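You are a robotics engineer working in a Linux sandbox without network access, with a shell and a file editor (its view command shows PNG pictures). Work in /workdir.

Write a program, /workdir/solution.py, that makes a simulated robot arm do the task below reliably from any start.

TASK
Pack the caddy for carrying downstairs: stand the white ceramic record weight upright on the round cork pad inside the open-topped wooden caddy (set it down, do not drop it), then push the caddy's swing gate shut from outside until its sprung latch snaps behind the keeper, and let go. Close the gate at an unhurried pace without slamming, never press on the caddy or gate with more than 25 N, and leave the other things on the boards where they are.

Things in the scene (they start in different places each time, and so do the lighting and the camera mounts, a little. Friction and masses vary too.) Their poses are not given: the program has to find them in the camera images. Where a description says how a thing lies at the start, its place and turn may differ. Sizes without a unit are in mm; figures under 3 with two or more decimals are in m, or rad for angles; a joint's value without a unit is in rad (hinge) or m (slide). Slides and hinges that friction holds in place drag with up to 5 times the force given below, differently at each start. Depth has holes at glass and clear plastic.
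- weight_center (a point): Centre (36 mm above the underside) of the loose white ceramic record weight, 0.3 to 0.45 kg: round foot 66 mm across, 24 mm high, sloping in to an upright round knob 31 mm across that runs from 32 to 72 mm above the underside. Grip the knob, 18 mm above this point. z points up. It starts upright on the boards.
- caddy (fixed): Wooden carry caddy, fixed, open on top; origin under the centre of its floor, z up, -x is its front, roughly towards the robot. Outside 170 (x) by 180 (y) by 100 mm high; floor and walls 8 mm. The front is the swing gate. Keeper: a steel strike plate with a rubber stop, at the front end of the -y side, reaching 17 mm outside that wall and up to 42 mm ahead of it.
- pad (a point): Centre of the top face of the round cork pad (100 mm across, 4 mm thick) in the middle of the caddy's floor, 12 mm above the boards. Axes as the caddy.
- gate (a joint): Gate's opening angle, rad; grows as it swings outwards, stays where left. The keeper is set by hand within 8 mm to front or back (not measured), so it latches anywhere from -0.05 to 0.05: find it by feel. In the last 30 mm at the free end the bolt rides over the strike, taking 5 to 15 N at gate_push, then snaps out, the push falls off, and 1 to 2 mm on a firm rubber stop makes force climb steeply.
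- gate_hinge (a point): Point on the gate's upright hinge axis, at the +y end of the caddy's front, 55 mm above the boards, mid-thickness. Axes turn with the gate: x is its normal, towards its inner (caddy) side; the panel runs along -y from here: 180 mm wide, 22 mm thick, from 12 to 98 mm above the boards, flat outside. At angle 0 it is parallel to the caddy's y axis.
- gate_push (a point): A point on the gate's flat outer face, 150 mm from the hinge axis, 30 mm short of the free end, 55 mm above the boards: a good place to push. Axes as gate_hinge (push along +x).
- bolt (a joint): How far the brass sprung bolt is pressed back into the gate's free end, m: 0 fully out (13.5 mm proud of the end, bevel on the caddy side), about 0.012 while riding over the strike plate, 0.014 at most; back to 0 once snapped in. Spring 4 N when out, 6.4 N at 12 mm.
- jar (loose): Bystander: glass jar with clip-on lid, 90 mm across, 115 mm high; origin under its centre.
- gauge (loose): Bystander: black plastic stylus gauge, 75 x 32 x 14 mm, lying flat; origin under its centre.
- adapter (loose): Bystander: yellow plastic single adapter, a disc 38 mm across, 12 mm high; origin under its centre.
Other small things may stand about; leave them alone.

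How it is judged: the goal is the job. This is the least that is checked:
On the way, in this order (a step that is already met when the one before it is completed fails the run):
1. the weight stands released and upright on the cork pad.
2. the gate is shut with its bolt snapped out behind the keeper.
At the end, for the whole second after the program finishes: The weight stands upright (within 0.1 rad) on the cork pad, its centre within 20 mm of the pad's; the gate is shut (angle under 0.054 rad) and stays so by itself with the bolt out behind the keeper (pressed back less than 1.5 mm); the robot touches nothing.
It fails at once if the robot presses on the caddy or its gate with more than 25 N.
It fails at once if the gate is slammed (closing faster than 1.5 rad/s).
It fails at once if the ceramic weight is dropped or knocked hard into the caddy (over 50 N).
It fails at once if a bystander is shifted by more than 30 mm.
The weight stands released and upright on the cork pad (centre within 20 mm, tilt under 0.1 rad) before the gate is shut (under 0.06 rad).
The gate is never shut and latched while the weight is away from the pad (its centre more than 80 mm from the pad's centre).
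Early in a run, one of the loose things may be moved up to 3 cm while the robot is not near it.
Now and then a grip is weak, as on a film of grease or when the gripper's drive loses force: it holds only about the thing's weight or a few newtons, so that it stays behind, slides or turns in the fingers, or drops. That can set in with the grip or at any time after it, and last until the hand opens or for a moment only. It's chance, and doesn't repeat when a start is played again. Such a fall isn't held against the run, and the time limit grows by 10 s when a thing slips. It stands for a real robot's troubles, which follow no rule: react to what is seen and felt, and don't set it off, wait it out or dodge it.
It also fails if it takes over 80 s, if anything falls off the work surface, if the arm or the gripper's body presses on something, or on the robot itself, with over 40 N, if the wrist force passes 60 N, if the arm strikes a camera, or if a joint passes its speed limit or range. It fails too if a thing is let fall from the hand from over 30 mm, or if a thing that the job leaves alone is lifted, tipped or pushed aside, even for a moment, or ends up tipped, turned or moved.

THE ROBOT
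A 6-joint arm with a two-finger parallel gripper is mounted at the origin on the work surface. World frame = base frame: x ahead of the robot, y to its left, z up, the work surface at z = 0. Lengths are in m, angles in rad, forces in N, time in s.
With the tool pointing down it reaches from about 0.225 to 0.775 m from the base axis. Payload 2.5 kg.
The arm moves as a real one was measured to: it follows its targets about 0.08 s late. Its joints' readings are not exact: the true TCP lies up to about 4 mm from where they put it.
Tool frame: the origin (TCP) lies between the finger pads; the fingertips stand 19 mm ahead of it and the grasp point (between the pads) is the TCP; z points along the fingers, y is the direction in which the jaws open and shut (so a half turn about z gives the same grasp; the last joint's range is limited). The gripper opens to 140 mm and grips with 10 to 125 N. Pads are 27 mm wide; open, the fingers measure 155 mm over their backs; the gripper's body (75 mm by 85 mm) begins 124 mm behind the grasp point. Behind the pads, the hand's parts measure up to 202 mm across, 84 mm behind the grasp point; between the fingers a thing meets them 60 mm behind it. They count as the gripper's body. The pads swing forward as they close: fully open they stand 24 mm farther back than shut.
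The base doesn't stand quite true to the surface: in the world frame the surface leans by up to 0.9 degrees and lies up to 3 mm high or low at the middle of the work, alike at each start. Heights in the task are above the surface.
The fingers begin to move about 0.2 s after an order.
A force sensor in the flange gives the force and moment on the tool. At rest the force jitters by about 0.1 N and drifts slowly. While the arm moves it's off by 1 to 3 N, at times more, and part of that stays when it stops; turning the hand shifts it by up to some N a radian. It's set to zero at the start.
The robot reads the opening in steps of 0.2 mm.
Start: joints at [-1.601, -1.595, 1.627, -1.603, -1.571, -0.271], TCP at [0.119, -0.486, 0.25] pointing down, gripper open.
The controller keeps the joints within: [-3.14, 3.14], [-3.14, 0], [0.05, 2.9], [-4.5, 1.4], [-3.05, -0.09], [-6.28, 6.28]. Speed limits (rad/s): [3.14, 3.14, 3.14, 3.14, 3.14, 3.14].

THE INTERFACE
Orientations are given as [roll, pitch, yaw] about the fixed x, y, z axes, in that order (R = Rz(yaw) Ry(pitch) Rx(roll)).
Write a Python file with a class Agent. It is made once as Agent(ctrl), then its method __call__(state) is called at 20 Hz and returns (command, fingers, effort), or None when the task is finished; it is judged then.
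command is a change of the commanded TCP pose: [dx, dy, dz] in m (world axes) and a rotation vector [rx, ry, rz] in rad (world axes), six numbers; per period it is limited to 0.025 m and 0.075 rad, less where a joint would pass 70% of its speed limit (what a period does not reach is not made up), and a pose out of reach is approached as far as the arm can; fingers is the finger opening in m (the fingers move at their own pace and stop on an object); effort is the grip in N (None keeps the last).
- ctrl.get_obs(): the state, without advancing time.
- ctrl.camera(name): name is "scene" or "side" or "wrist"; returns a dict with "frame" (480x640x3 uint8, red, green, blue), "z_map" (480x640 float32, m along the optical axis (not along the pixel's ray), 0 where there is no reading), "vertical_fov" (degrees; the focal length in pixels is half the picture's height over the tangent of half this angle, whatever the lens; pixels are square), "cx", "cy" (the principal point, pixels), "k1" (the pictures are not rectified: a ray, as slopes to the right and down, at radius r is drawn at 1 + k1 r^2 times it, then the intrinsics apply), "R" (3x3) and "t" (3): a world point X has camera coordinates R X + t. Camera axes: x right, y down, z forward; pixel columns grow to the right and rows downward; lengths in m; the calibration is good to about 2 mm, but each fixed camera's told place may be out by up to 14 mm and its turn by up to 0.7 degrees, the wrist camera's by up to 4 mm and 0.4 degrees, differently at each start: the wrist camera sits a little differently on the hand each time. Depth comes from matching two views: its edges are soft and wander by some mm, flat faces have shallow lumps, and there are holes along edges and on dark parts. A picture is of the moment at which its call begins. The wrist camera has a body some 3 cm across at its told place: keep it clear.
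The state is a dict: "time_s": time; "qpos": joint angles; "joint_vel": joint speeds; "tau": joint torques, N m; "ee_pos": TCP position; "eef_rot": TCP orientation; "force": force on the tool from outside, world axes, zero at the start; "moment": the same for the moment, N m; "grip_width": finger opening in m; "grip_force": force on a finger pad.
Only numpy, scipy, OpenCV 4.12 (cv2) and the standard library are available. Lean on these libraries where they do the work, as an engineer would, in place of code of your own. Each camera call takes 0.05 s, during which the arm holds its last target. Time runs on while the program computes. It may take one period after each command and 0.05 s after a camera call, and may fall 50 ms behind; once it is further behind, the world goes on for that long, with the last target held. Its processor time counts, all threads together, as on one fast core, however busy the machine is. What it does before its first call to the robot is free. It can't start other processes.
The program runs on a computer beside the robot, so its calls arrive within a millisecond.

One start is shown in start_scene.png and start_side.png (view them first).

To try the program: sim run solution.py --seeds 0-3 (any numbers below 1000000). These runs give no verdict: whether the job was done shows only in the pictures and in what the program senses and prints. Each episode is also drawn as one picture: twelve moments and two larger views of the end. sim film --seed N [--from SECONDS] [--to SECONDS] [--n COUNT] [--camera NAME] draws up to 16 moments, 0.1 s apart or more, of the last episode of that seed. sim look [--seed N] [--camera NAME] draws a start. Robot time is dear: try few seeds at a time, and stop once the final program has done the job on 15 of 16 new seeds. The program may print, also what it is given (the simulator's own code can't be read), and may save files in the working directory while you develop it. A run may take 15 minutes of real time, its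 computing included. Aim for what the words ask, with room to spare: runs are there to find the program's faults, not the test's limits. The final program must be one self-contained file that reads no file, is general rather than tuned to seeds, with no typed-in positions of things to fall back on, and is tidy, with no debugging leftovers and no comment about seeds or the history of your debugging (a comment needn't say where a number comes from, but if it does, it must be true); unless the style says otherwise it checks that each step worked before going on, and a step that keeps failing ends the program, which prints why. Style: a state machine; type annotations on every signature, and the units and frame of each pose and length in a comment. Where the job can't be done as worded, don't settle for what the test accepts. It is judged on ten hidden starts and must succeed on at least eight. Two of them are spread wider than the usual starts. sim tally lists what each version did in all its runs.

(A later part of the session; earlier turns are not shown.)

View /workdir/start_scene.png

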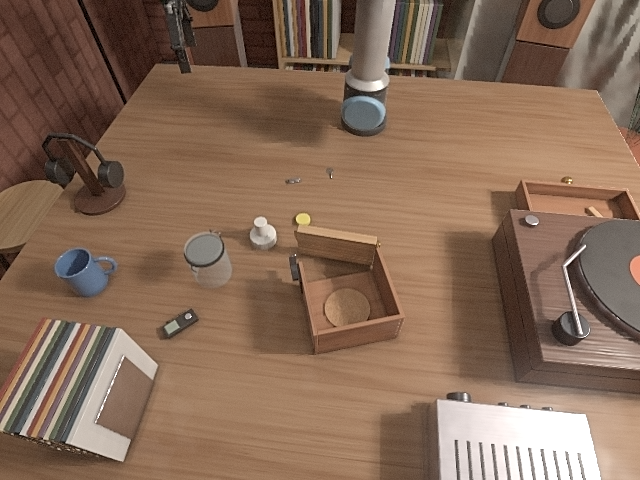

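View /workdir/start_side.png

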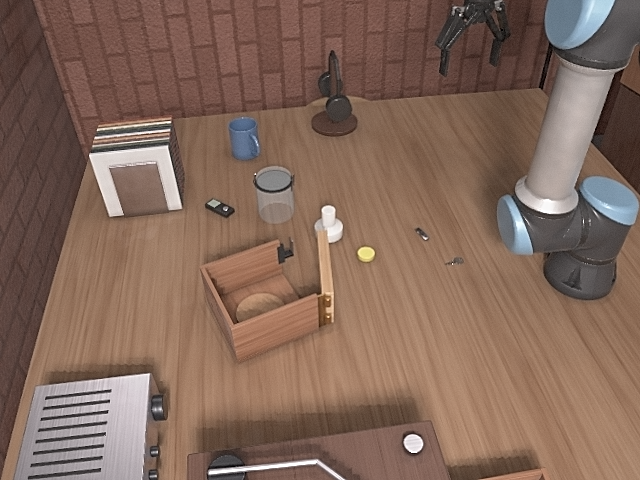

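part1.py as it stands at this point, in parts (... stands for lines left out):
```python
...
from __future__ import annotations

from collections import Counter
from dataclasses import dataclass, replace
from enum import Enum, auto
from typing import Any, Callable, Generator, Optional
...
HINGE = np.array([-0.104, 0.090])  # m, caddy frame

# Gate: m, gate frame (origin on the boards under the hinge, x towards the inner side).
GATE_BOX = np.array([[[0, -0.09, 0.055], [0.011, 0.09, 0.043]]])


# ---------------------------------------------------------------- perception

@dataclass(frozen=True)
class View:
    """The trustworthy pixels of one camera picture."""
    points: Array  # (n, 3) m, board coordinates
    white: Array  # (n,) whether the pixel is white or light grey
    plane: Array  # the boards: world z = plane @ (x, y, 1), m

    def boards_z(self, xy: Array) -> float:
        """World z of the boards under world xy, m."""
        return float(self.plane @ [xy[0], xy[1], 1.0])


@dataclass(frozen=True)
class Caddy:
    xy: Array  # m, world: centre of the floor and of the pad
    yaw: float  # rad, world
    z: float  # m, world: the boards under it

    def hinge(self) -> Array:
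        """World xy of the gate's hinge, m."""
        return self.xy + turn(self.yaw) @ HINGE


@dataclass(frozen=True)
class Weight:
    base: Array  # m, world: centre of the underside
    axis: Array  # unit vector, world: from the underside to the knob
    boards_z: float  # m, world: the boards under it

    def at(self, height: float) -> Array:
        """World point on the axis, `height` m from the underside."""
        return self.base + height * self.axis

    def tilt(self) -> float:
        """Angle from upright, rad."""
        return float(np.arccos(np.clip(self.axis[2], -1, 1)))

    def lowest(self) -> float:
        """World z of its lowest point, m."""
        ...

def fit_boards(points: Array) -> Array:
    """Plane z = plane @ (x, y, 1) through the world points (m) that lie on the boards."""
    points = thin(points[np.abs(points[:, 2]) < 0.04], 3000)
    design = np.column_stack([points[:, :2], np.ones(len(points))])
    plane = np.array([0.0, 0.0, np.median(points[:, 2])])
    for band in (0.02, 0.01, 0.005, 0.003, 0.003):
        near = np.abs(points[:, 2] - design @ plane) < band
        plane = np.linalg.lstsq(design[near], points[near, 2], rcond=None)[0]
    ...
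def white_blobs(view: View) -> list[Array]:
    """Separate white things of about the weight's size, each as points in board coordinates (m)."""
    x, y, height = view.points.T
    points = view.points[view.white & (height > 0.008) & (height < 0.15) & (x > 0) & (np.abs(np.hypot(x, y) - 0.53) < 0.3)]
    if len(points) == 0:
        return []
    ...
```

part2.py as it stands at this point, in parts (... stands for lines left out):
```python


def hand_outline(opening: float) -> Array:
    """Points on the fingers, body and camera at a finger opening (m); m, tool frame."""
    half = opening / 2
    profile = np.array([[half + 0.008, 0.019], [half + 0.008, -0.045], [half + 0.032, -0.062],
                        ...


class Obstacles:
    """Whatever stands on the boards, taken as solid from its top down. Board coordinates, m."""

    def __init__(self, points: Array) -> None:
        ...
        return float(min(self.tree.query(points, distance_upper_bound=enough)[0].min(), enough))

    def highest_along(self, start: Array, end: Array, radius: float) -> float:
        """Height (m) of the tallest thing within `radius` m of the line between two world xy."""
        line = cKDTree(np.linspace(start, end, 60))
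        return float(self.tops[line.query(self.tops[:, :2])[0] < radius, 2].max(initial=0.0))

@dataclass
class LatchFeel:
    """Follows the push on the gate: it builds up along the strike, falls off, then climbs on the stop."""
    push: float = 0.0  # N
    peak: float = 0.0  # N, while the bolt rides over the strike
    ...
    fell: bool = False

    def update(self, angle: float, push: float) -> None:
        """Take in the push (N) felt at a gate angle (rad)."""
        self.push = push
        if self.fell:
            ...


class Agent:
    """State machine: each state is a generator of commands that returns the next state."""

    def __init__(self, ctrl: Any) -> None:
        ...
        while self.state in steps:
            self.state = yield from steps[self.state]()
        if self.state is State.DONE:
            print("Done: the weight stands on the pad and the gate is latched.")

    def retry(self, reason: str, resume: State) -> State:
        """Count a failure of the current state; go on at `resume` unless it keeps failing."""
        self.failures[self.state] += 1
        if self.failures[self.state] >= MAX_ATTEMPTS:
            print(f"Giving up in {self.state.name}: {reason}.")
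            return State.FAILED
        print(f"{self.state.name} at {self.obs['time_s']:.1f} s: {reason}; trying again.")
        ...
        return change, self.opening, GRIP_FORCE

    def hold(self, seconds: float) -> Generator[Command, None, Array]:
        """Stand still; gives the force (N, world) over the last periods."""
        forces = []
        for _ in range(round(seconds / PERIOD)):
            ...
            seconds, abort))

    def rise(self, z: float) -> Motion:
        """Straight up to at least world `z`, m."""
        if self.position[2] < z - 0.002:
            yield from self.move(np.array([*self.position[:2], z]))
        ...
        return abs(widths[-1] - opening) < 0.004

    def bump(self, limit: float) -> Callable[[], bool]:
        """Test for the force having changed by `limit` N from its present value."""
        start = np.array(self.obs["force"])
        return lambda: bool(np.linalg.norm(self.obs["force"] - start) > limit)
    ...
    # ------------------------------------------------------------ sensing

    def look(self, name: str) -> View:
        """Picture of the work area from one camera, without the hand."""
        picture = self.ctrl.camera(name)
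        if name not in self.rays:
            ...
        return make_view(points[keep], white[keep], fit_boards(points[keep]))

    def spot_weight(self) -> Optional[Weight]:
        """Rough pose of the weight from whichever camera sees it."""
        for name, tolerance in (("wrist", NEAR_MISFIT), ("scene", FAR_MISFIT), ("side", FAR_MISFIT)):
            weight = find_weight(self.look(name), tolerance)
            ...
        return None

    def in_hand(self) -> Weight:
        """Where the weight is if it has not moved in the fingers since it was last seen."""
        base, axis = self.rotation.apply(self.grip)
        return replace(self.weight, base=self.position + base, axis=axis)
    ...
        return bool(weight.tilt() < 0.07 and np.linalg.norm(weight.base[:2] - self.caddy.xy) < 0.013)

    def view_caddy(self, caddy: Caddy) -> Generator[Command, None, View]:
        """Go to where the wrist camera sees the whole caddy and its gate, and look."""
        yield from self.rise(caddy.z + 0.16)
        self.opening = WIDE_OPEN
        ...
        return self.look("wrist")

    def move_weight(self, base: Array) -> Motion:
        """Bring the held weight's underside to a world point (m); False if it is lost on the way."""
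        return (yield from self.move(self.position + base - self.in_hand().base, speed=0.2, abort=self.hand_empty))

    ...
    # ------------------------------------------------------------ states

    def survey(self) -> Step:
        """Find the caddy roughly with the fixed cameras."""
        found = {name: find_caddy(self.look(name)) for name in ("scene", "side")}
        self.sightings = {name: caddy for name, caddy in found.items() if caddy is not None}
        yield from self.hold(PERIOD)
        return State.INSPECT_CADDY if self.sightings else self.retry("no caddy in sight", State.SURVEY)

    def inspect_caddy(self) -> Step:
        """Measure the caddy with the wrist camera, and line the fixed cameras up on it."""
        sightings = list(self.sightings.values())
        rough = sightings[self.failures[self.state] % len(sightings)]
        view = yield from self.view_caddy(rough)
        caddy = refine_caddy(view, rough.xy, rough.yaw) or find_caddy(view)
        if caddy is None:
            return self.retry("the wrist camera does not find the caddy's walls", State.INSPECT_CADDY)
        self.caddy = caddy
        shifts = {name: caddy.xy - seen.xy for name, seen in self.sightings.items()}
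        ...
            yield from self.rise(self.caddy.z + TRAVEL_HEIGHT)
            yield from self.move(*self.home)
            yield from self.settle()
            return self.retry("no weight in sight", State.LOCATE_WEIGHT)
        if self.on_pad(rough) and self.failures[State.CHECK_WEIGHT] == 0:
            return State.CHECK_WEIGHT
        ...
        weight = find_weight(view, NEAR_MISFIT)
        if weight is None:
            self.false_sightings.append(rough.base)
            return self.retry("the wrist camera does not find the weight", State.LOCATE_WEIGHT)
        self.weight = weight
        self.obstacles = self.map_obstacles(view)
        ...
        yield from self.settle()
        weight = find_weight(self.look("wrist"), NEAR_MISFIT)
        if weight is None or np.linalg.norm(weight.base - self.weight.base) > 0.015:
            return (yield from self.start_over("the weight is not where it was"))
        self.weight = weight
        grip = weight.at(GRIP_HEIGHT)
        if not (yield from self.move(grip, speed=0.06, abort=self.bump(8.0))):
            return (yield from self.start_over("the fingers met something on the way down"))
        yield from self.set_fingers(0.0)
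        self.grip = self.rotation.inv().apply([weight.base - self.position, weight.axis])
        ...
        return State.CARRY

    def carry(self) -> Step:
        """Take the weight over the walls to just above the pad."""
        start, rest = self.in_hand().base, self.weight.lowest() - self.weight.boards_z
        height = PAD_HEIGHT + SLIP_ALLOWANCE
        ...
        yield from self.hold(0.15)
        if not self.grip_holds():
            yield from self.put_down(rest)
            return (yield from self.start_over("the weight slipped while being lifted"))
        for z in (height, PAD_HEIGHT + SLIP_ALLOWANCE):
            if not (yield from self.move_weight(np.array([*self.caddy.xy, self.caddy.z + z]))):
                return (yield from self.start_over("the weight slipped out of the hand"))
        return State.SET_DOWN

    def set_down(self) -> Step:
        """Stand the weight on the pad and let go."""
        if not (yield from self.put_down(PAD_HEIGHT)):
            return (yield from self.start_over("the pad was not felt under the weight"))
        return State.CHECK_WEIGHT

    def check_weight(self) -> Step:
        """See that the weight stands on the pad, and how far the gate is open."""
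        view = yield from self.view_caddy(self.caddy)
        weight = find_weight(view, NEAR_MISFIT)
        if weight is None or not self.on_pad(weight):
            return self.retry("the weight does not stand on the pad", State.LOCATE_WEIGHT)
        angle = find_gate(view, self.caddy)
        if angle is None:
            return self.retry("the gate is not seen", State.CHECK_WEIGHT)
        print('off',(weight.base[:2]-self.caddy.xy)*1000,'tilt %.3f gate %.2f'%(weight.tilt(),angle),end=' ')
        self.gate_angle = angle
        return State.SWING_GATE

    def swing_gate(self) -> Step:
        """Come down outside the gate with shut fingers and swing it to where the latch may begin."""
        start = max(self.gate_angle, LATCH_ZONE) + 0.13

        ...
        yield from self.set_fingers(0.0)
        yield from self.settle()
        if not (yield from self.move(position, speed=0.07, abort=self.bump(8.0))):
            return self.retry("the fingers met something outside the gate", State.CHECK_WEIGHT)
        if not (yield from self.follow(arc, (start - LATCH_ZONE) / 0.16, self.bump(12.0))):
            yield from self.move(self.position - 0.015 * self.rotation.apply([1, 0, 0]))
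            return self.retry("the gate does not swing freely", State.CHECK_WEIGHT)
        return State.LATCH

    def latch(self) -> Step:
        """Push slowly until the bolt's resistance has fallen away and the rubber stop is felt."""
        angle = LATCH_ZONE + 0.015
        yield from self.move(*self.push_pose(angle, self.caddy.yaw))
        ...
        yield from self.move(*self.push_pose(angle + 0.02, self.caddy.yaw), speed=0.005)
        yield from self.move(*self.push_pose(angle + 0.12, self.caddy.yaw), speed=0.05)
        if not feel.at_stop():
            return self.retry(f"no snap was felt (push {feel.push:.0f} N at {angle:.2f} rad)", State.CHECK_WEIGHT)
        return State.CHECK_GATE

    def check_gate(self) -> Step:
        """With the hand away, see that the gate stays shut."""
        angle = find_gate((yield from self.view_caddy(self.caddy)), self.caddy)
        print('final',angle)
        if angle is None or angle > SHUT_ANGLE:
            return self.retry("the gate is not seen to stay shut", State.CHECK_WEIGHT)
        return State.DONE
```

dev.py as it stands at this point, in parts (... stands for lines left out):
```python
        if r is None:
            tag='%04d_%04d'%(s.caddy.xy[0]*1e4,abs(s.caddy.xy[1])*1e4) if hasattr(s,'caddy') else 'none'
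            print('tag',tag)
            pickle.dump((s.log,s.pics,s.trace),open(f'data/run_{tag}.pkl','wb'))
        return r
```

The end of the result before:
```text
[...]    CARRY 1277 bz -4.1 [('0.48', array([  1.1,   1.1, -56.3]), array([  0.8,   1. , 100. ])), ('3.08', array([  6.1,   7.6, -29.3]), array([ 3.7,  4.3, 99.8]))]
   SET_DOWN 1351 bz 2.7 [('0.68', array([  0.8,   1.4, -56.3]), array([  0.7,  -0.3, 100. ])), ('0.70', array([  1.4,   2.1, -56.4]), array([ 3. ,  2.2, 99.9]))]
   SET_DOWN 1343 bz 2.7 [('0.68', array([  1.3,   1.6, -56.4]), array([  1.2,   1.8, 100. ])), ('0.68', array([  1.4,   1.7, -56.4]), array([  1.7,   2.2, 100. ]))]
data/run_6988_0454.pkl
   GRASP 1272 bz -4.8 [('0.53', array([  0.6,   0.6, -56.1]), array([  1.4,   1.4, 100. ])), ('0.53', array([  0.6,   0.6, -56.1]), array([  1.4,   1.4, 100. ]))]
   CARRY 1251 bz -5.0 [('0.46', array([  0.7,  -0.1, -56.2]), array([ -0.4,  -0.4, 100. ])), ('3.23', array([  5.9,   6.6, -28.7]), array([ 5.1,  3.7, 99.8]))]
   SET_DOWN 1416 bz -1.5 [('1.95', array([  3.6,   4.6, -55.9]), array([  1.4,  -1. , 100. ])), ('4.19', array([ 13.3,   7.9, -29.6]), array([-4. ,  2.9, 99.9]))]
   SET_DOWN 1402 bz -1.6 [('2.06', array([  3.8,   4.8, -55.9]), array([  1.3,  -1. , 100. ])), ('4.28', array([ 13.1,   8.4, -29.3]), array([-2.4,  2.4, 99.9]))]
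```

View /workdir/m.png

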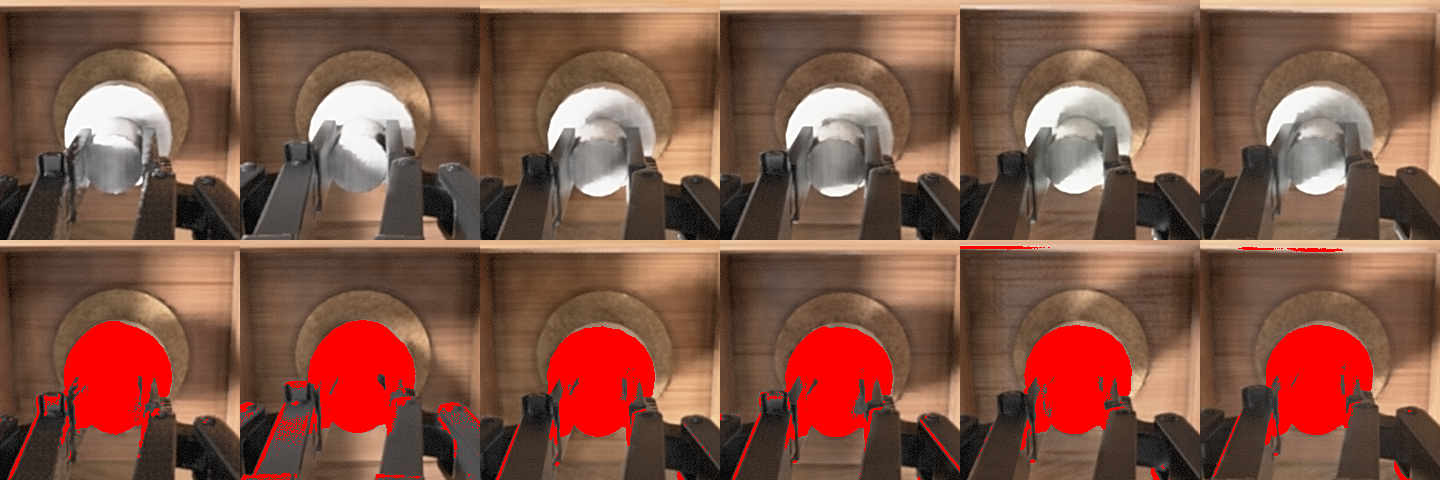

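```bash
cd /workdir; python3 - <<'E'
s=open('part1.py').read()
s=s.replace("(height > 0.008) & (height < 0.15)","(height > 0.008) & (height < 0.092)")
s=s.replace("from dataclasses import dataclass, replace","from dataclasses import dataclass, replace")
s=s.replace("""    points = thin(points[np.abs(points[:, 2]) < 0.04], 3000)
""","""    points = thin(points[np.abs(points[:, 2]) < 0.04], 3000)
    if len(points) < 100:
        return np.zeros(3)
""")
open('part1.py','w').write(s)
E
cat > part2.py <<'E'


# ---------------------------------------------------------------- hand and clearance

@dataclass(frozen=True)
class Pose:
    """A hand pose with the jaws level."""
    position: Array  # m, world: the TCP
    yaw: float  # rad, world: heading of the tool's x axis (the camera's side)
    lean: float = 0.0  # rad from pointing down; the fingertips lean towards that heading

    def rotation(self) -> Rotation:
        return Rotation.from_euler("xyz", [np.pi, -self.lean, self.yaw])

    def shifted(self, offset: Array) -> Pose:
        """Moved by `offset`, m, world axes."""
        return replace(self, position=self.position + offset)

    def at_z(self, z: float) -> Pose:
        """Moved up or down to world `z`, m."""
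        return self.shifted((z - self.position[2]) * UP)

    def towards(self, other: Pose, share: float) -> Pose:
        return Pose(self.position + share * (other.position - self.position),
                    self.yaw + share * (other.yaw - self.yaw), self.lean + share * (other.lean - self.lean))

    def suits_arm(self) -> bool:
        """Whether the lean is mostly sideways as seen from the base, so the arm neither folds nor stretches."""
        bearing = np.arctan2(self.position[1], self.position[0])
        return bool(abs(np.sin(self.lean) * np.cos(self.yaw - bearing)) < 0.45)


def hand_outline(opening: float) -> Array:
    """Points on the fingers, body and camera at a finger opening (m); m, tool frame."""
    half = opening / 2
    profile = np.array([[half + 0.008, 0.019], [half + 0.008, -0.045], [half + 0.032, -0.062],
                        [0.065, -0.14], [0.043, -0.2]])  # (y, z) up the back of one finger
    back = np.vstack([np.linspace(a, b, 6) for a, b in zip(profile, profile[1:])])
    fingers = [[x, side * y, z] for y, z in back for side in (-1, 1) for x in (-0.015, 0.015)]
    body = [[x, y, z] for x in (-0.04, 0.04) for y in (-0.04, 0, 0.04) for z in (-0.124, -0.16, -0.2, -0.26)]
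    camera = [[0.085, y, -0.19] for y in (-0.015, 0.03)]
    return np.array(fingers + body + camera)


class Obstacles:
    """Whatever stands on the boards, taken as solid from its top down. Board coordinates, m."""

    def __init__(self, points: Array) -> None:
        cell = 0.005  # m
        cells = np.round(points / cell).astype(np.int64)
        _, first, counts = np.unique(cells @ [2 ** 24, 2 ** 12, 1], return_index=True, return_counts=True)
        self.tops = points[first[counts >= 2]]
        below = [self.tops[self.tops[:, 2] > z] * [1, 1, 0] + z * UP for z in np.arange(0.0, MAP_HEIGHT, 0.01)]
        self.tree = cKDTree(np.vstack([self.tops, *below]), balanced_tree=False)

    def clearance(self, points: Array) -> float:
        """Smallest distance (m) from the points to an obstacle, capped at AMPLE_ROOM."""
        return float(min(self.tree.query(points, distance_upper_bound=AMPLE_ROOM)[0].min(), AMPLE_ROOM))

    def highest_along(self, start: Array, end: Array, radius: float) -> float:
        """Height (m) of the tallest thing within `radius` m of the line between two world xy."""
        line = cKDTree(np.linspace(start, end, 60))
        return float(self.tops[line.query(self.tops[:, :2])[0] < radius, 2].max(initial=0.0))


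def without_weight(points: Array, weight: Weight) -> Array:
    """The points (board coordinates, m) that are not on the weight."""
    base = weight.base - weight.boards_z * UP
    own = np.linalg.norm(points - base - WEIGHT_CENTRE * weight.axis, axis=1) < 0.07
    own[own] = weight_distance(points[own], base, weight.axis) < 0.015
    return points[~own]


@dataclass
class LatchFeel:
    """Follows the push on the gate: it builds up along the strike, falls off, then climbs on the stop."""
    push: float = 0.0  # N
    peak: float = 0.0  # N, while the bolt rides over the strike
    trough: float = np.inf  # N, since the fall
    loaded_at: Optional[float] = None  # rad: gate angle since which the bolt has resisted
    fell: bool = False

    def update(self, angle: float, push: float) -> None:
        """Take in the push (N) felt at a gate angle (rad)."""
        self.push = push
        ridden = self.loaded_at is not None and self.loaded_at - angle > 0.02 and angle < STOP_ZONE
        if self.fell or (ridden and push < 0.6 * self.peak):
            self.fell, self.trough = True, min(self.trough, push)
        elif push > 2.5:
            self.peak = max(self.peak, push)
            self.loaded_at = angle if self.loaded_at is None else self.loaded_at
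        elif push < 0.6 * self.peak:
            self.peak, self.loaded_at = 0.0, None

    def at_stop(self) -> bool:
        return self.fell and self.push > self.trough + 6.0


# ---------------------------------------------------------------- state machine

class State(Enum):
    SURVEY = auto()
    INSPECT_CADDY = auto()
    LOCATE_WEIGHT = auto()
    GRASP = auto()
    STAND_UP = auto()
    CARRY = auto()
    SET_DOWN = auto()
    CHECK_WEIGHT = auto()
    SWING_GATE = auto()
    LATCH = auto()
    CHECK_GATE = auto()
    DONE = auto()
    FAILED = auto()


Command = tuple[Array, float, float]  # pose change (m, rad; world axes), finger opening (m), grip (N)
Action = Generator[Command, None, None]
Attempt = Generator[Command, None, bool]
Step = Generator[Command, None, State]


class Agent:
    """State machine: each state is a generator of commands that returns the next state."""

    def __init__(self, ctrl: Any) -> None:
        self.ctrl = ctrl
        self.obs: dict[str, Any] = {}
        self.home: Pose  # the hand at the start
        self.pose: Pose  # the hand as commanded
        self.rotation: Rotation  # world: the controller's target orientation
        self.opening = WIDE_OPEN  # m, as commanded
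        self.rays: dict[str, Array] = {}
        self.sightings: dict[str, Caddy] = {}  # the caddy as each fixed camera sees it
        self.shifts: dict[str, Array] = {}  # m, world xy: brings a fixed camera into line with the wrist camera
        self.caddy: Caddy
        self.gate_angle = 0.0  # rad
        self.weight: Weight  # as last seen at rest
        self.origin: Optional[Weight] = None  # as first seen
        self.clutter = np.empty((0, 3))  # m, board coordinates: low things around the origin
        self.false_sightings: list[Array] = []  # m, world: places where the weight turned out not to be
        self.obstacles: Obstacles
        self.grip = np.zeros((2, 3))  # tool frame: the held weight's base (m) and axis
        self.failures: Counter[State] = Counter()
        self.state = State.SURVEY
        self.commands = self.run()

    def __call__(self, state: dict[str, Any]) -> Optional[Command]:
        self.obs = state
        return next(self.commands, None)

    def run(self) -> Action:
        self.home = self.pose = Pose(np.array(self.obs["ee_pos"]), float(self.obs["eef_rot"][2]))
        self.rotation = self.measured_rotation()
        steps: dict[State, Callable[[], Step]] = {
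            State.SURVEY: self.survey,
            State.INSPECT_CADDY: self.inspect_caddy,
            State.LOCATE_WEIGHT: self.locate_weight,
            State.GRASP: self.grasp,
            State.STAND_UP: self.stand_up,
            State.CARRY: self.carry,
            State.SET_DOWN: self.set_down,
            State.CHECK_WEIGHT: self.check_weight,
            State.SWING_GATE: self.swing_gate,
            State.LATCH: self.latch,
            State.CHECK_GATE: self.check_gate,
        }
        while self.state in steps:
            self.state = yield from steps[self.state]()
        yield from self.rise(HOVER_HEIGHT)
        if self.state is State.DONE:
            print("Done: the weight stands on the pad and the gate is latched.")

    def retry(self, reason: str, resume: State) -> State:
        """Count a failure of the current state; go on at `resume` unless it keeps failing."""
        self.failures[self.state] += 1
        if self.failures[self.state] >= MAX_FAILURES:
            return self.give_up(reason)
        print(f"{self.state.name} at {self.obs['time_s']:.1f} s: {reason}; going on with {resume.name}.")
        return resume

    def give_up(self, reason: str) -> State:
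        print(f"Giving up in {self.state.name}: {reason}.")
        return State.FAILED

    def start_over(self, reason: str) -> Step:
        """Withdraw the empty hand and look for the weight again."""
        yield from self.withdraw()
        return self.retry(reason, State.LOCATE_WEIGHT)

    # ------------------------------------------------------------ states

    def survey(self) -> Step:
        """Find the caddy roughly with the fixed cameras."""
        found = {name: find_caddy(self.look(name)) for name in ("scene", "side")}
        self.sightings = {name: caddy for name, caddy in found.items() if caddy is not None}
        yield from self.hold(PERIOD)
        return State.INSPECT_CADDY if self.sightings else self.retry("no caddy in sight", State.SURVEY)

    def inspect_caddy(self) -> Step:
        """Measure the caddy with the wrist camera, and line the fixed cameras up on it."""
        sightings = list(self.sightings.values())
        rough = sightings[self.failures[self.state] % len(sightings)]
        view = yield from self.view_caddy(rough)
        caddy = refine_caddy(view, rough.xy, rough.yaw) or find_caddy(view)
        if caddy is None:
            return self.retry("the wrist camera does not find the caddy's walls", State.INSPECT_CADDY)
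        self.caddy = caddy
        shifts = {name: caddy.xy - seen.xy for name, seen in self.sightings.items()}
        self.shifts = {name: shift for name, shift in shifts.items() if np.linalg.norm(shift) < 0.05}
        return State.LOCATE_WEIGHT

    def locate_weight(self) -> Step:
        """Hover over the weight, measure it and map what stands around it."""
        rough = self.spot_weight()
        if rough is None:
            yield from self.rise(TRAVEL_HEIGHT)
            yield from self.move(self.home)
            yield from self.settle()
            self.false_sightings.clear()
            return self.retry("no weight in sight", State.LOCATE_WEIGHT)
        self.opening = HOVER_OPENING
        yield from self.move(Pose(rough.at(WEIGHT_CENTRE), self.caddy.yaw).at_z(HOVER_HEIGHT))
        yield from self.settle()
        view = self.look("wrist")
        weight = find_weight(view, NEAR_MISFIT)
        if weight is None:
            self.false_sightings.append(rough.base)
            return self.retry("the wrist camera does not find the weight", State.LOCATE_WEIGHT)
        if self.on_pad(weight, 0.01):
            return State.CHECK_WEIGHT
        self.weight = weight
        self.map_obstacles(view)
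        return State.GRASP if weight.tilt() < FALLEN else self.retry("the weight has fallen over", State.GRASP)

    def grasp(self) -> Step:
        """Grip the knob, lift a little and check that the weight came along."""
        pose = self.plan_grip()
        if pose is None:
            return self.give_up("the fingers cannot get at the weight's knob")
        self.opening = GRASP_OPENING
        yield from self.move(pose.at_z(self.pose.position[2]))
        yield from self.move(pose.shifted(0.07 * UP))
        yield from self.settle()
        weight = self.refit_weight(self.weight)
        if weight is None or np.linalg.norm(weight.at(GRIP_HEIGHT) - self.weight.at(GRIP_HEIGHT)) > 0.012:
            return (yield from self.start_over("the weight is not where it was"))
        pose = pose.shifted(weight.at(GRIP_HEIGHT) - self.weight.at(GRIP_HEIGHT))
        self.weight = weight
        if not (yield from self.move(pose, speed=0.06, abort=self.bump(8.0))):
            return (yield from self.start_over("the fingers met something on the way down"))
        yield from self.close_fingers()
        self.grip = self.rotation.inv().apply([weight.base - pose.position, weight.axis])
        yield from self.move(pose.shifted(0.012 * UP), speed=0.04)
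        yield from self.settle()
        if not self.grip_holds():
            yield from self.put_down(weight.lowest())
            return (yield from self.start_over("the weight did not come up firmly with the hand"))
        return State.CARRY if abs(self.upright_lean()) < FALLEN else State.STAND_UP

    def stand_up(self) -> Step:
        """Stand a fallen weight on the boards, or lay it where a better grip for that can be had."""
        lean = self.upright_lean()
        can_stand = abs(lean) < MAX_LEAN
        spot = self.find_room(lean if can_stand else -np.sign(self.grip[1, 0]) * STANDING_LEAN)
        if spot is None:
            yield from self.put_down(self.weight.lowest())
            return self.give_up("there is no room to stand the fallen weight up")
        goal = spot if can_stand else replace(spot, lean=self.pose.lean)
        z = self.carry_z(goal.position[:2]) + GRIP_HEIGHT
        for pose in (self.pose.at_z(z), goal.at_z(z), goal.shifted(SLIP_ALLOWANCE * UP)):
            if not (yield from self.move(pose, speed=0.2, abort=self.hand_empty)):
                return (yield from self.start_over("the weight slipped out of the hand"))
        if not (yield from self.put_down(self.origin.boards_z)):
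            return (yield from self.start_over("the boards were not felt under the weight"))
        yield from self.withdraw()
        return State.LOCATE_WEIGHT

    def carry(self) -> Step:
        """Take the weight over the walls to just above the pad."""
        above_pad = self.caddy.z + PAD_HEIGHT + SLIP_ALLOWANCE
        z = max(self.carry_z(self.caddy.xy), above_pad)
        yield from self.move_weight(np.array([*self.in_hand().base[:2], z]))
        yield from self.hold(0.15)
        if not self.grip_holds():
            yield from self.put_down(self.weight.lowest())
            return (yield from self.start_over("the weight slipped while being lifted"))
        for z in (z, above_pad):
            if not (yield from self.move_weight(np.array([*self.caddy.xy, z]))):
                return (yield from self.start_over("the weight slipped out of the hand"))
        return State.SET_DOWN

    def set_down(self) -> Step:
        """Stand the weight on the pad and let go."""
        yield from self.settle()
        if self.see_in_hand() and 0.06 < self.in_hand().tilt() < FALLEN:
            yield from self.move(replace(self.pose, lean=self.upright_lean()))
            yield from self.move_weight(np.array([*self.caddy.xy, self.in_hand().base[2]]))
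        if not (yield from self.put_down(self.caddy.z + PAD_HEIGHT)):
            return (yield from self.start_over("the pad was not felt under the weight"))
        return State.CHECK_WEIGHT

    def check_weight(self) -> Step:
        """See that the weight stands on the pad, and how far the gate is open."""
        view = yield from self.view_caddy(self.caddy)
        weight = find_weight(view, NEAR_MISFIT)
        if weight is None or not self.on_pad(weight, 0.014):
            return self.retry("the weight does not stand on the pad", State.LOCATE_WEIGHT)
        angle = find_gate(view, self.caddy)
        if angle is None:
            return self.retry("the gate is not seen", State.CHECK_WEIGHT)
        self.gate_angle = angle
        return State.SWING_GATE

    def swing_gate(self) -> Step:
        """Come down outside the gate with shut fingers and swing it to where the latch may begin."""
        start = max(self.gate_angle, LATCH_ZONE) + 0.13  # rad: leaves about 20 mm to the panel

        def arc(share: float) -> Pose:
            return self.push_pose(start + share * (LATCH_ZONE - start), self.caddy.yaw - (1 - share) * start)

        self.opening = 0.0
        yield from self.move(arc(0.0).at_z(self.caddy.z + WALL_HEIGHT + 0.05))
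        yield from self.set_fingers(0.0)
        yield from self.settle()
        if not (yield from self.move(arc(0.0), speed=0.07, abort=self.bump(8.0))):
            return self.retry("the fingers met something outside the gate", State.CHECK_WEIGHT)
        if not (yield from self.follow(arc, (start - LATCH_ZONE) / SWING_SPEED, self.bump(12.0))):
            yield from self.move(self.pose.shifted(self.rotation.apply([-0.015, 0, 0])))
            return self.retry("the gate does not swing freely", State.CHECK_WEIGHT)
        return State.LATCH

    def latch(self) -> Step:
        """Push slowly until the bolt's resistance has fallen away and the rubber stop is felt."""
        yaw, angle = self.caddy.yaw, LATCH_ZONE + 0.015  # rad: just off the panel, to zero the force
        yield from self.move(self.push_pose(angle, yaw))
        tare = yield from self.hold(0.4)
        feel = LatchFeel()
        while angle > -STOP_ZONE:
            feel.update(angle, float((tare - self.obs["force"])[:2] @ turn(yaw - angle)[:, 0]))
            if feel.at_stop() or feel.push > PUSH_LIMIT:
                break
            speed = 0.004 if feel.fell or feel.push > 11.0 else 0.006 if angle < STOP_ZONE else 0.012  # m/s
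            angle -= speed * PERIOD / PUSH_RADIUS
            yield self.command(self.push_pose(angle, yaw))
        yield self.command(self.push_pose(angle + 0.003, yaw))
        yield from self.move(self.push_pose(angle + 0.02, yaw), speed=0.005)
        yield from self.move(self.push_pose(angle + 0.12, yaw), speed=0.05)
        if not feel.at_stop():
            return self.retry(f"no snap was felt (push {feel.push:.0f} N at {angle:.2f} rad)", State.CHECK_WEIGHT)
        return State.CHECK_GATE

    def check_gate(self) -> Step:
        """With the hand away, see that the gate stays shut."""
        view = yield from self.view_caddy(self.caddy)
        angle = find_gate(view, self.caddy)
        if angle is None or angle > SHUT_ANGLE:
            return self.retry("the gate is not seen to stay shut", State.CHECK_WEIGHT)
        self.gate_angle = angle
        return State.DONE

    # ------------------------------------------------------------ planning

    def hand_room(self, pose: Pose) -> float:
        """Distance (m) from the hand, opened for the knob, to the nearest obstacle."""
        outline = pose.rotation().apply(hand_outline(GRASP_OPENING))
        return self.obstacles.clearance(outline + pose.position - self.weight.boards_z * UP)

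    def plan_grip(self) -> Optional[Pose]:
        """The grip on the knob with the most room; on a fallen weight, leaning as far over the knob as fits."""
        weight, yaw = self.weight, self.caddy.yaw
        knob = weight.at(GRIP_HEIGHT)
        if weight.tilt() < FALLEN:
            poses = [Pose(knob, yaw + change) for change in np.linspace(-np.pi / 2, np.pi / 2, 25)]
            best = max(poses, key=lambda pose: self.hand_room(pose) - 0.003 * abs(pose.yaw - yaw))
        elif weight.tilt() < UPSIDE_DOWN:
            along, across = weight.axis[:2] @ turn(yaw)
            side = np.copysign(1.0, along)
            yaw += np.arctan2(side * across, side * along)
            poses = [Pose(knob, yaw, -side * lean) for lean in np.linspace(STANDING_LEAN, -0.3, 9)]
            poses = [pose.at_z(max(knob[2], weight.lowest() + 0.028)) for pose in poses if pose.suits_arm()]
            best = max(poses, key=lambda pose: min(self.hand_room(pose), 0.012) - 0.001 * side * pose.lean)
        else:
            return None
        return best if self.hand_room(best) > 0.002 else None

    def find_room(self, lean: float) -> Optional[Pose]:
        """A hand pose at `lean` (rad) near where the weight first stood, with free boards under it."""
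        footprint = np.array([[*turn(angle) @ [radius, 0], 0] for radius in (0.02, 0.045) for angle in range(12)])
        first = self.origin.at(GRIP_HEIGHT)
        best, best_score = None, 0.005
        for dx, dy in np.mgrid[-2:3, -2:3].reshape(2, -1).T * 0.035:
            position = first + [dx, dy, 0]
            if not 0.38 < np.hypot(*position[:2]) < 0.62:
                continue
            room = self.obstacles.clearance(footprint + [*position[:2], 0])
            for yaw in self.caddy.yaw + np.linspace(-2.4, 2.4, 17):
                pose = Pose(position, yaw, lean)
                cost = 0.05 * np.hypot(dx, dy) + 0.002 * abs(yaw - self.pose.yaw)
                if room - cost > best_score and pose.suits_arm():
                    score = min(room, self.hand_room(pose.shifted(-0.028 * UP))) - cost
                    if score > best_score:
                        best, best_score = pose, score
        return best

    def carry_z(self, xy: Array) -> float:
        """World z (m) at which the held weight's underside clears everything on the way to world `xy`."""
        start = self.in_hand().at(WEIGHT_CENTRE)[:2]
        if np.abs((np.array([start, xy]) - self.caddy.xy) @ turn(self.caddy.yaw)).max() < 0.06:
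            return self.caddy.z + PAD_HEIGHT + SLIP_ALLOWANCE
        return self.caddy.z + self.obstacles.highest_along(start, xy, FOOT_RADIUS + 0.03) + SLIP_ALLOWANCE

    def push_pose(self, angle: float, yaw: float) -> Pose:
        """The hand at world `yaw` with its fingertips on the gate's outer face at gate `angle` (rad)."""
        xy = self.caddy.hinge() + turn(self.caddy.yaw - angle) @ [-GATE_BOX[0, 1, 0], -PUSH_RADIUS]
        pose = Pose(np.array([*xy, self.caddy.z + PUSH_HEIGHT]), yaw, PUSH_LEAN)
        return pose.shifted(-pose.rotation().apply(PUSH_TIP))

    # ------------------------------------------------------------ sensing

    def measured_rotation(self) -> Rotation:
        return Rotation.from_euler("xyz", self.obs["eef_rot"])

    def bump(self, limit: float) -> Callable[[], bool]:
        """Test for the force having changed by `limit` N from its present value."""
        start = np.array(self.obs["force"])
        return lambda: bool(np.linalg.norm(self.obs["force"] - start) > limit)

    def hand_empty(self) -> bool:
        return bool(self.obs["grip_width"] < KNOB_DIAMETER - 0.008)

    def look(self, name: str) -> View:
        """Picture of the work area from one camera, without the hand."""
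        picture = self.ctrl.camera(name)
        if name not in self.rays:
            self.rays[name] = pixel_rays(picture)
        points, white = read_picture(picture, self.rays[name], 2 if name == "wrist" else 1)
        points[:, :2] += self.shifts.get(name, 0.0)
        x, y, z = ((points - self.obs["ee_pos"]) @ self.measured_rotation().as_matrix()).T  # m, tool frame
        pads = (np.abs(x) < 0.02) & (np.abs(y) > self.obs["grip_width"] / 2 - 0.004) & (z < 0.024)
        hand = (np.abs(x) < 0.045) & (np.abs(y) < 0.11) & (pads | (z < -0.04))
        radius = np.hypot(points[:, 0], points[:, 1])
        keep = (points[:, 0] > 0.1) & (radius > 0.2) & (radius < 0.95) & ~hand
        return make_view(points[keep], white[keep], fit_boards(points[keep]))

    def view_caddy(self, caddy: Caddy) -> Generator[Command, None, View]:
        """Go to where the wrist camera sees the whole caddy and its gate, and look."""
        yield from self.rise(caddy.z + WALL_HEIGHT + 0.06)
        self.opening = WIDE_OPEN
        xy = caddy.xy + turn(caddy.yaw) @ [-0.075, 0.0]
        yield from self.move(Pose(np.array([*xy, TRAVEL_HEIGHT]), caddy.yaw))
        yield from self.set_fingers(WIDE_OPEN)
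        yield from self.settle()
        return self.look("wrist")

    def spot_weight(self) -> Optional[Weight]:
        """Rough pose of the weight from whichever camera sees it."""
        for name, tolerance in (("wrist", NEAR_MISFIT), ("scene", FAR_MISFIT), ("side", FAR_MISFIT)):
            weight = find_weight(self.look(name), tolerance)
            if weight is not None and all(np.linalg.norm(weight.base - p) > 0.03 for p in self.false_sightings):
                return weight
        return None

    def refit_weight(self, expected: Weight) -> Optional[Weight]:
        """Measure with the wrist camera a weight that is about where expected, or has slid down from there."""
        view = self.look("wrist")
        points = view.points[view.white]
        points[:, 2] += points[:, :2] @ view.plane[:2] + view.plane[2]
        points = points[np.linalg.norm(points - expected.at(WEIGHT_CENTRE) + 0.01 * UP, axis=1) < 0.06]
        if len(points) < 60:
            return None
        fits = [fit_weight(thin(points, 300), expected.base - slid * UP, expected.axis) for slid in (0.0, 0.02)]
        misfit, base, axis = min(fits, key=lambda fit: fit[0])
        return replace(expected, base=base, axis=axis) if misfit < NEAR_MISFIT else None

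    def map_obstacles(self, wrist: View) -> None:
        """Map everything but the weight that stands below the hovering hand."""
        near = without_weight(wrist.points[wrist.points[:, 2] > 0.0025], self.weight)
        if self.origin is None:
            self.origin, self.clutter = self.weight, near[near[:, 2] < LOW_THINGS]
        far = np.vstack([np.empty((0, 3))] + [self.look(name).points for name in self.shifts])
        points = np.vstack([near, without_weight(far[far[:, 2] > LOW_THINGS], self.weight)])
        points = points[(points[:, 2] > LOW_THINGS) & (points[:, 2] < MAP_HEIGHT)]
        self.obstacles = Obstacles(np.vstack([points, self.clutter]))

    def on_pad(self, weight: Weight, tolerance: float) -> bool:
        """Whether the weight stands upright within `tolerance` m of the pad's centre."""
        return bool(weight.tilt() < 0.1 and np.linalg.norm(weight.at(WEIGHT_CENTRE)[:2] - self.caddy.xy) < tolerance)

    def in_hand(self) -> Weight:
        """Where the weight is if it has not moved in the fingers since it was last seen."""
        base, axis = self.rotation.apply(self.grip)
        return replace(self.weight, base=self.pose.position + base, axis=axis)

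    def upright_lean(self) -> float:
        """The hand's lean (rad) at which the held weight is upright."""
        return float(np.arctan2(self.grip[1, 0], -self.grip[1, 2]))

    def see_in_hand(self) -> bool:
        """Note how the weight sits between the fingers; False if it is not seen there."""
        weight = None if self.hand_empty() else self.refit_weight(self.in_hand())
        if weight is not None:
            self.grip = self.measured_rotation().inv().apply([weight.base - self.obs["ee_pos"], weight.axis])
        return weight is not None

    def grip_holds(self) -> bool:
        """Whether the fingers press firmly and the weight has neither slid nor turned in them."""
        z, lean = self.in_hand().at(GRIP_HEIGHT)[2], self.upright_lean()
        return bool(self.see_in_hand() and self.obs["grip_force"] > GRIP_FORCE / 2
                    and z - self.in_hand().at(GRIP_HEIGHT)[2] < 0.005 and abs(self.upright_lean() - lean) < 0.2)

    # ------------------------------------------------------------ motion

    def command(self, pose: Pose) -> Command:
        """One period's step to a pose."""
        rotation = pose.rotation()
        change = np.concatenate([pose.position - self.pose.position, (rotation * self.rotation.inv()).as_rotvec()])
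        self.pose, self.rotation = pose, rotation
        return change, self.opening, GRIP_FORCE

    def hold(self, seconds: float) -> Generator[Command, None, Array]:
        """Stand still; gives the force (N, world) over the last periods."""
        forces = []
        for _ in range(round(seconds / PERIOD)):
            yield self.command(self.pose)
            forces.append(self.obs["force"])
        return np.mean(forces[-3:], axis=0)

    def follow(self, path: Callable[[float], Pose], seconds: float,
               abort: Optional[Callable[[], bool]] = None) -> Attempt:
        """Ease along `path` from 0 to 1; False if `abort` stopped it."""
        count = int(np.ceil(seconds / PERIOD))
        for u in np.arange(1, count + 1) / max(count, 1):
            if abort is not None and abort():
                if np.linalg.norm(self.obs["ee_pos"] - self.pose.position) < 0.02:
                    yield self.command(replace(self.pose, position=np.array(self.obs["ee_pos"])))
                return False
            yield self.command(path(u * u * (3 - 2 * u)))
        return True

    def move(self, goal: Pose, speed: float = 0.25, abort: Optional[Callable[[], bool]] = None) -> Attempt:
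        """Straight line to a pose at a mean `speed` (m/s); False if `abort` stopped it."""
        start = self.pose
        distance = np.linalg.norm(goal.position - start.position)
        turning = abs(goal.yaw - start.yaw) / YAW_SPEED + abs(goal.lean - start.lean) / LEAN_SPEED
        seconds = max(distance / speed, np.sqrt(6 * distance / ACCELERATION), turning)
        return (yield from self.follow(lambda share: start.towards(goal, share), seconds, abort))

    def rise(self, z: float) -> Action:
        """Straight up to at least world `z`, m."""
        yield from self.move(self.pose.at_z(max(z, self.pose.position[2])))

    def withdraw(self) -> Action:
        """Take the empty hand up, point it down and open it."""
        self.opening = min(self.opening, GRASP_OPENING)
        yield from self.rise(HOVER_HEIGHT)
        self.opening = HOVER_OPENING
        yield from self.move(replace(self.pose, lean=0.0))
        yield from self.set_fingers(HOVER_OPENING)
        yield from self.settle()

    def settle(self) -> Action:
        """Wait for the arm to stop, and make up for any part of the last move that the controller cut short."""
        yield from self.hold(0.25)
        goal = self.pose
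        if (np.linalg.norm(self.obs["ee_pos"] - goal.position) > 0.003
                or (self.measured_rotation() * self.rotation.inv()).magnitude() > 0.015):
            yield from self.hold(0.2)
            self.rotation = self.measured_rotation()
            self.pose = replace(goal, position=np.array(self.obs["ee_pos"]))
            yield from self.move(goal, speed=0.1)
            yield from self.hold(0.25)

    def set_fingers(self, opening: float) -> Action:
        """Order a finger opening (m) and wait until the fingers are there or have stopped."""
        self.opening = opening
        widths = [self.obs["grip_width"]]
        while abs(widths[-1] - opening) > 0.002 and (len(widths) < 8 or np.ptp(widths[-3:]) > 0.0005):
            yield from self.hold(PERIOD)
            widths.append(self.obs["grip_width"])

    def close_fingers(self) -> Action:
        """Meet the knob gently, then grip it."""
        for opening in np.arange(self.opening, KNOB_DIAMETER - 0.006, -CLOSING_SPEED * PERIOD):
            self.opening = float(opening)
            yield from self.hold(PERIOD)
        yield from self.set_fingers(0.0)

    def move_weight(self, base: Array) -> Attempt:
        """Bring the held weight's underside to a world point (m); False if it is lost on the way."""
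        goal = self.pose.shifted(base - self.in_hand().base)
        return (yield from self.move(goal, speed=0.2, abort=self.hand_empty))

    def put_down(self, z: float) -> Attempt:
        """Lower the held weight onto a surface at about world `z` (m) and let go; False if that is not felt."""
        if self.in_hand().lowest() > z + SLIP_ALLOWANCE + 0.015:
            drop = self.in_hand().lowest() - z - SLIP_ALLOWANCE
            yield from self.move(self.pose.shifted(-drop * UP), speed=0.15, abort=self.hand_empty)
        tare = yield from self.hold(0.25)
        self.see_in_hand()
        gap = max(self.in_hand().lowest() - z, 0.0)
        floor = self.pose.position[2] - gap - 0.008

        def stopped(limit: float) -> bool:
            """Whether the weight is gone or the surface takes `limit` N."""
            return self.hand_empty() or bool(self.obs["force"][2] - tare[2] > limit)

        touched = not (yield from self.move(self.pose.shifted(-max(gap - 0.005, 0.0) * UP), speed=0.04,
                                            abort=lambda: stopped(5.0)))
        if not touched:
            tare = yield from self.hold(0.25)
        while not touched and self.pose.position[2] > floor:
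            yield self.command(self.pose.shifted(-TOUCH_SPEED * PERIOD * UP))
            touched = stopped(2.5)
        touched = touched and not self.hand_empty()
        if not self.hand_empty():
            yield from self.set_fingers(GRASP_OPENING)
        return touched
E
python3 - <<'E'
s=open('/workdir/part1.py').read()
s=s.replace('''[0.011, 0.09, 0.043]]])
''','''[0.011, 0.09, 0.043]]])

# Seeing.
NEAR_MISFIT = 0.0014  # m: mean misfit of the weight's shape accepted from the wrist camera
FAR_MISFIT = 0.0024  # m: the same from a fixed camera
LOW_THINGS = 0.016  # m above the boards: only the wrist camera tells lower things from noise
MAP_HEIGHT = 0.15  # m above the boards: obstacles are mapped up to here
AMPLE_ROOM = 0.035  # m: more clearance than this is no better

# Moving.
PERIOD = 0.05  # s
TRAVEL_HEIGHT = 0.24  # m, world z of the TCP
HOVER_HEIGHT = 0.20  # m, world z of the TCP
ACCELERATION = 1.5  # m/s^2
YAW_SPEED = 0.85  # rad/s, mean
LEAN_SPEED = 0.7  # rad/s, mean
TOUCH_SPEED = 0.005  # m/s
MAX_FAILURES = 4  # per state

# Handling the weight.
WIDE_OPEN = 0.14  # m
HOVER_OPENING = 0.10  # m
GRASP_OPENING = 0.056  # m
CLOSING_SPEED = 0.05  # m/s
GRIP_FORCE = 45.0  # N
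SLIP_ALLOWANCE = 0.03  # m kept free under the carried weight
FALLEN = 0.45  # rad of tilt from which the weight has to be stood up first
UPSIDE_DOWN = 2.3  # rad of tilt from which its knob is out of reach
STANDING_LEAN = 0.9  # rad: the hand's lean when gripping a fallen weight to stand it up
MAX_LEAN = 1.15  # rad

# Pushing the gate.
PUSH_RADIUS = 0.150  # m from the hinge
PUSH_HEIGHT = 0.058  # m above the boards
PUSH_LEAN = 0.17  # rad: only the fingertips meet the gate
PUSH_TIP = np.array([0.0135, 0.0, 0.019])  # m, tool frame: leading edge of the shut fingertips
PUSH_LIMIT = 17.5  # N
SWING_SPEED = 0.16  # rad/s, mean
LATCH_ZONE = 0.26  # rad: the bolt is clear of the keeper above this gate angle
STOP_ZONE = 0.12  # rad: the snap and the stop are looked for within this of angle 0
SHUT_ANGLE = 0.07  # rad: the widest latched angle plus the camera's error
''')
open('/workdir/part1.py','w').write(s)
E
cat part1.py part2.py > solution.py
cat > dev.py <<'E'


import pickle, os
np.set_printoptions(precision=3,suppress=True)
FORCE_DROP=None
_A=Agent
_u=LatchFeel.update
TR=[]
def _up(s,a,p): TR.append((round(a,4),round(p,1))); _u(s,a,p)
LatchFeel.update=_up
class Agent(_A):
    def __init__(s,ctrl):
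        s.log=[];s.pics=[];s.last=None;s.dropped=0
        class C:
            def camera(_,n):
                c=ctrl.camera(n); s.pics.append((n,c,s.obs,s.state.name)); return c
            def get_obs(_): return ctrl.get_obs()
        super().__init__(C())
    def see_in_hand(s):
        r=super().see_in_hand(); print('[hand',r,(s.grip[0]*1000).round(1),'%.2f %.0fN]'%(s.upright_lean(),s.obs['grip_force']),end=' '); return r
    def plan_grip(s):
        r=super().plan_grip(); print('[grip',s.weight.base,'tilt %.2f'%s.weight.tilt(),r and 'dyaw %.2f lean %.2f room %.3f]'%(r.yaw-s.caddy.yaw,r.lean,s.hand_room(r)),end=' '); return r
    def find_room(s,l):
        r=super().find_room(l); print('[room',r,']',end=' '); return r
    def on_pad(s,w,t):
        if s.state==State.CHECK_WEIGHT: print('[off',((w.base[:2]-s.caddy.xy)*1000).round(1),'%.2f]'%w.tilt(),end=' ')
        return super().on_pad(w,t)
    def __call__(s,st):
        try: r=super().__call__(st)
        except Exception:
            import traceback; print(traceback.format_exc()); r=None
        if FORCE_DROP and r is not None: r=FORCE_DROP(s,r)
        s.log.append((s.state.name,st,s.pose.position.copy()))
        if s.state!=s.last: print('%.1f'%st['time_s'],s.state.name,end=' | '); s.last=s.state
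        if r is None:
            tag='%04d_%04d'%(s.caddy.xy[0]*1e4,abs(s.caddy.xy[1])*1e4) if hasattr(s,'caddy') else 'none'
            print('gate %.3f'%s.gate_angle,'tail',[p for a,p in TR[-22::2]],'tag',tag)
            pickle.dump((s.log,s.pics,TR),open(f'data/run_{tag}.pkl','wb'))
        return r
E
cat > drop.py <<'E'
def FORCE_DROP(s,r):
    # test only: let go once, mid-carry, at a distance from the caddy that differs by start
    if s.state==State.CARRY and s.dropped==0:
        d=np.linalg.norm(s.pose.position[:2]-s.caddy.xy)
        if d<DROP_AT: s.dropped=1
    if 0<s.dropped<4:
        s.dropped+=1; return r[0],0.06,r[2]
    return r
E
rm data/run_*; (cat solution.py dev.py drop.py; echo DROP_AT=0.25) > try.py; sim run try.py --seeds 6-7;  (cat solution.py dev.py drop.py; echo DROP_AT=0.14) > try.py; sim run try.py --seeds 3-4
```

```text
seed 6: ran (42.25 s, 0.45 s of it while the program computed)
  peaks (forces smoothed over 0.04 s; joint_speed as a share of its limit): {'wrist_N': 11.03, 'joint_speed': 0.33}
  printed:
    0.0 SURVEY | 0.5 INSPECT_CADDY | 3.5 LOCATE_WEIGHT | [grip [ 0.409 -0.367 -0.003] tilt 0.03 dyaw 0.00 lean 0.00 room 0.035] 5.8 GRASP | [hand True [ 0.6  0.5 56. ] 0.00 44N] 9.9 CARRY | [hand True [ 0.8  0.2 56. ] -0.00 44N] CARRY at 13.8 s: the weight slipped out of the hand; going on with LOCATE_WEIGHT.
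    13.8 LOCATE_WEIGHT | [grip [ 0.518 -0.124  0.   ] tilt 0.04 dyaw 0.26 lean 0.00 room 0.035] 14.8 GRASP | [hand True [ 0.2  0.1 56. ] -0.01 44N] 18.9 CARRY | [hand True [ 0.3  0.5 56.1] -0.00 44N] 21.6 SET_DOWN | [hand True [ 0.4  0.3 56.1] -0.00 44N] [hand True [ 0.2  0.2 56.1] -0.00 44N] 24.3 CHECK_WEIGHT | [off [-1.6  0. ] 0.04] 25.9 SWING_GATE | 31.3 LATCH | 39.2 CHECK_GATE | Done: the weight stands on the pad and the gate is latched.
    40.9 DONE | gate -0.049 tail [7.7, 7.7, 1.6, 2.1, 1.8, 1.9, 0.1, 0.4, -0.1, 2.3, 5.7] tag 6217_0771
seed 7: ran (24.03 s, 0.88 s of it while the program computed)
  peaks (forces smoothed over 0.04 s; joint_speed as a share of its limit): {'wrist_N': 7.05, 'joint_speed': 0.3}
  printed:
    0.0 SURVEY | 0.5 INSPECT_CADDY | 3.7 LOCATE_WEIGHT | [grip [ 0.393 -0.433 -0.005] tilt 0.04 dyaw 0.00 lean 0.00 room 0.035] 6.4 GRASP | [hand True [ 1.1 -2.1 56.4] 0.01 44N] 10.3 CARRY | [hand True [ 1.1 -1.2 56.3] 0.01 44N] CARRY at 14.6 s: the weight slipped out of the hand; going on with LOCATE_WEIGHT.
    14.6 LOCATE_WEIGHT | LOCATE_WEIGHT at 15.3 s: the wrist camera does not find the weight; going on with LOCATE_WEIGHT.
    LOCATE_WEIGHT at 16.1 s: the wrist camera does not find the weight; going on with LOCATE_WEIGHT.
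    LOCATE_WEIGHT at 19.6 s: no weight in sight; going on with LOCATE_WEIGHT.
    Giving up in LOCATE_WEIGHT: the wrist camera does not find the weight.
    22.5 FAILED | gate 0.000 tail [] tag 6855_0428
seed 6 drawn, picture: /workdir/pics/film_16_6.png
seed 7 drawn, picture: /workdir/pics/film_16_7.png
2 run
seed 3: ran (16.53 s, 0.53 s of it while the program computed)
  peaks (forces smoothed over 0.04 s; joint_speed as a share of its limit): {'wrist_N': 7.67, 'joint_speed': 0.3}
  printed:
    0.0 SURVEY | 0.5 INSPECT_CADDY | 3.7 LOCATE_WEIGHT | [grip [ 0.351 -0.268 -0.004] tilt 0.04 dyaw 0.00 lean 0.00 room 0.035] 5.8 GRASP | [hand True [-0.1 -0.8 56.2] 0.00 44N] 9.8 CARRY | [hand True [ 0.2 -1.4 56.3] -0.00 44N] CARRY at 13.9 s: the weight slipped out of the hand; going on with LOCATE_WEIGHT.
    13.9 LOCATE_WEIGHT | LOCATE_WEIGHT at 14.9 s: the weight has fallen over; going on with GRASP.
    [grip [0.542 0.066 0.04 ] tilt 1.93 None Giving up in GRASP: the fingers cannot get at the weight's knob.
    14.9 FAILED | gate 0.000 tail [] tag 6752_0680
seed 4: stopped at 44.48 s: the program stopped with an error, or used up its computing time (44.48 s, 0.88 s of it while the program computed)
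  peaks (forces smoothed over 0.04 s; joint_speed as a share of its limit): {'wrist_N': 5.47, 'joint_speed': 0.39}
  printed:
    Traceback (most recent call last):
      File "/workdir/try.py", line 973, in __call__
        pickle.dump((s.log,s.pics,TR),open(f'data/run_{tag}.pkl','wb'))
        ~~~~~~~~~~~^^^^^^^^^^^^^^^^^^^^^^^^^^^^^^^^^^^^^^^^^^^^^^^^^^^^
    OSError: [Errno 27] File too large
    0.0 SURVEY | 0.5 INSPECT_CADDY | 3.8 LOCATE_WEIGHT | [grip [ 0.528 -0.137 -0.005] tilt 0.01 dyaw 0.00 lean 0.00 room 0.035] 5.1 GRASP | [hand True [-0.2 -0.4 56.1] 0.00 44N] 9.1 CARRY | [hand True [-0.1 -0.8 56.1] 0.01 44N] CARRY at 12.3 s: the weight slipped out of the hand; going on with LOCATE_WEIGHT.
    12.3 LOCATE_WEIGHT | LOCATE_WEIGHT at 13.2 s: the weight has fallen over; going on with GRASP.
    [grip [0.602 0.056 0.043] tilt 1.84 dyaw 0.61 lean 0.15 room 0.004] 13.2 GRASP | [hand True [-53.5   0.4 -17.5] 1.97 44N] [room Pose(position=array([ 0.528, -0.138,  0.051]), yaw=np.float64(-1.6055430502878834), lean=np.float64(-0.9)) ] 18.2 STAND_UP | [hand True [-53.5  -0.4 -17.5] 1.97 44N] 26.4 LOCATE_WEIGHT | LOCATE_WEIGHT at 28.2 s: the weight has fallen over; going on with GRASP.
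    [grip [ 0.531 -0.087  0.033] tilt 1.92 dyaw -1.22 lean -0.90 room 0.035] 28.2 GRASP | GRASP at 34.4 s: the weight is not where it was; going on with LOCATE_WEIGHT.
    34.4 LOCATE_WEIGHT | LOCATE_WEIGHT at 36.2 s: the weight has fallen over; going on with GRASP.
    [grip [ 0.53  -0.087  0.033] tilt 1.92 dyaw -1.22 lean -0.90 room 0.035] 36.2 GRASP | GRASP at 42.5 s: the weight is not where it was; going on with LOCATE_WEIGHT.
    42.5 LOCATE_WEIGHT | Giving up in LOCATE_WEIGHT: the weight has fallen over.
    44.3 FAILED | gate 0.000 tail [] tag 6988_0456
seed 3 drawn, picture: /workdir/pics/film_18_3.png
seed 4 drawn, picture: /workdir/pics/film_18_4.png
2 run
```

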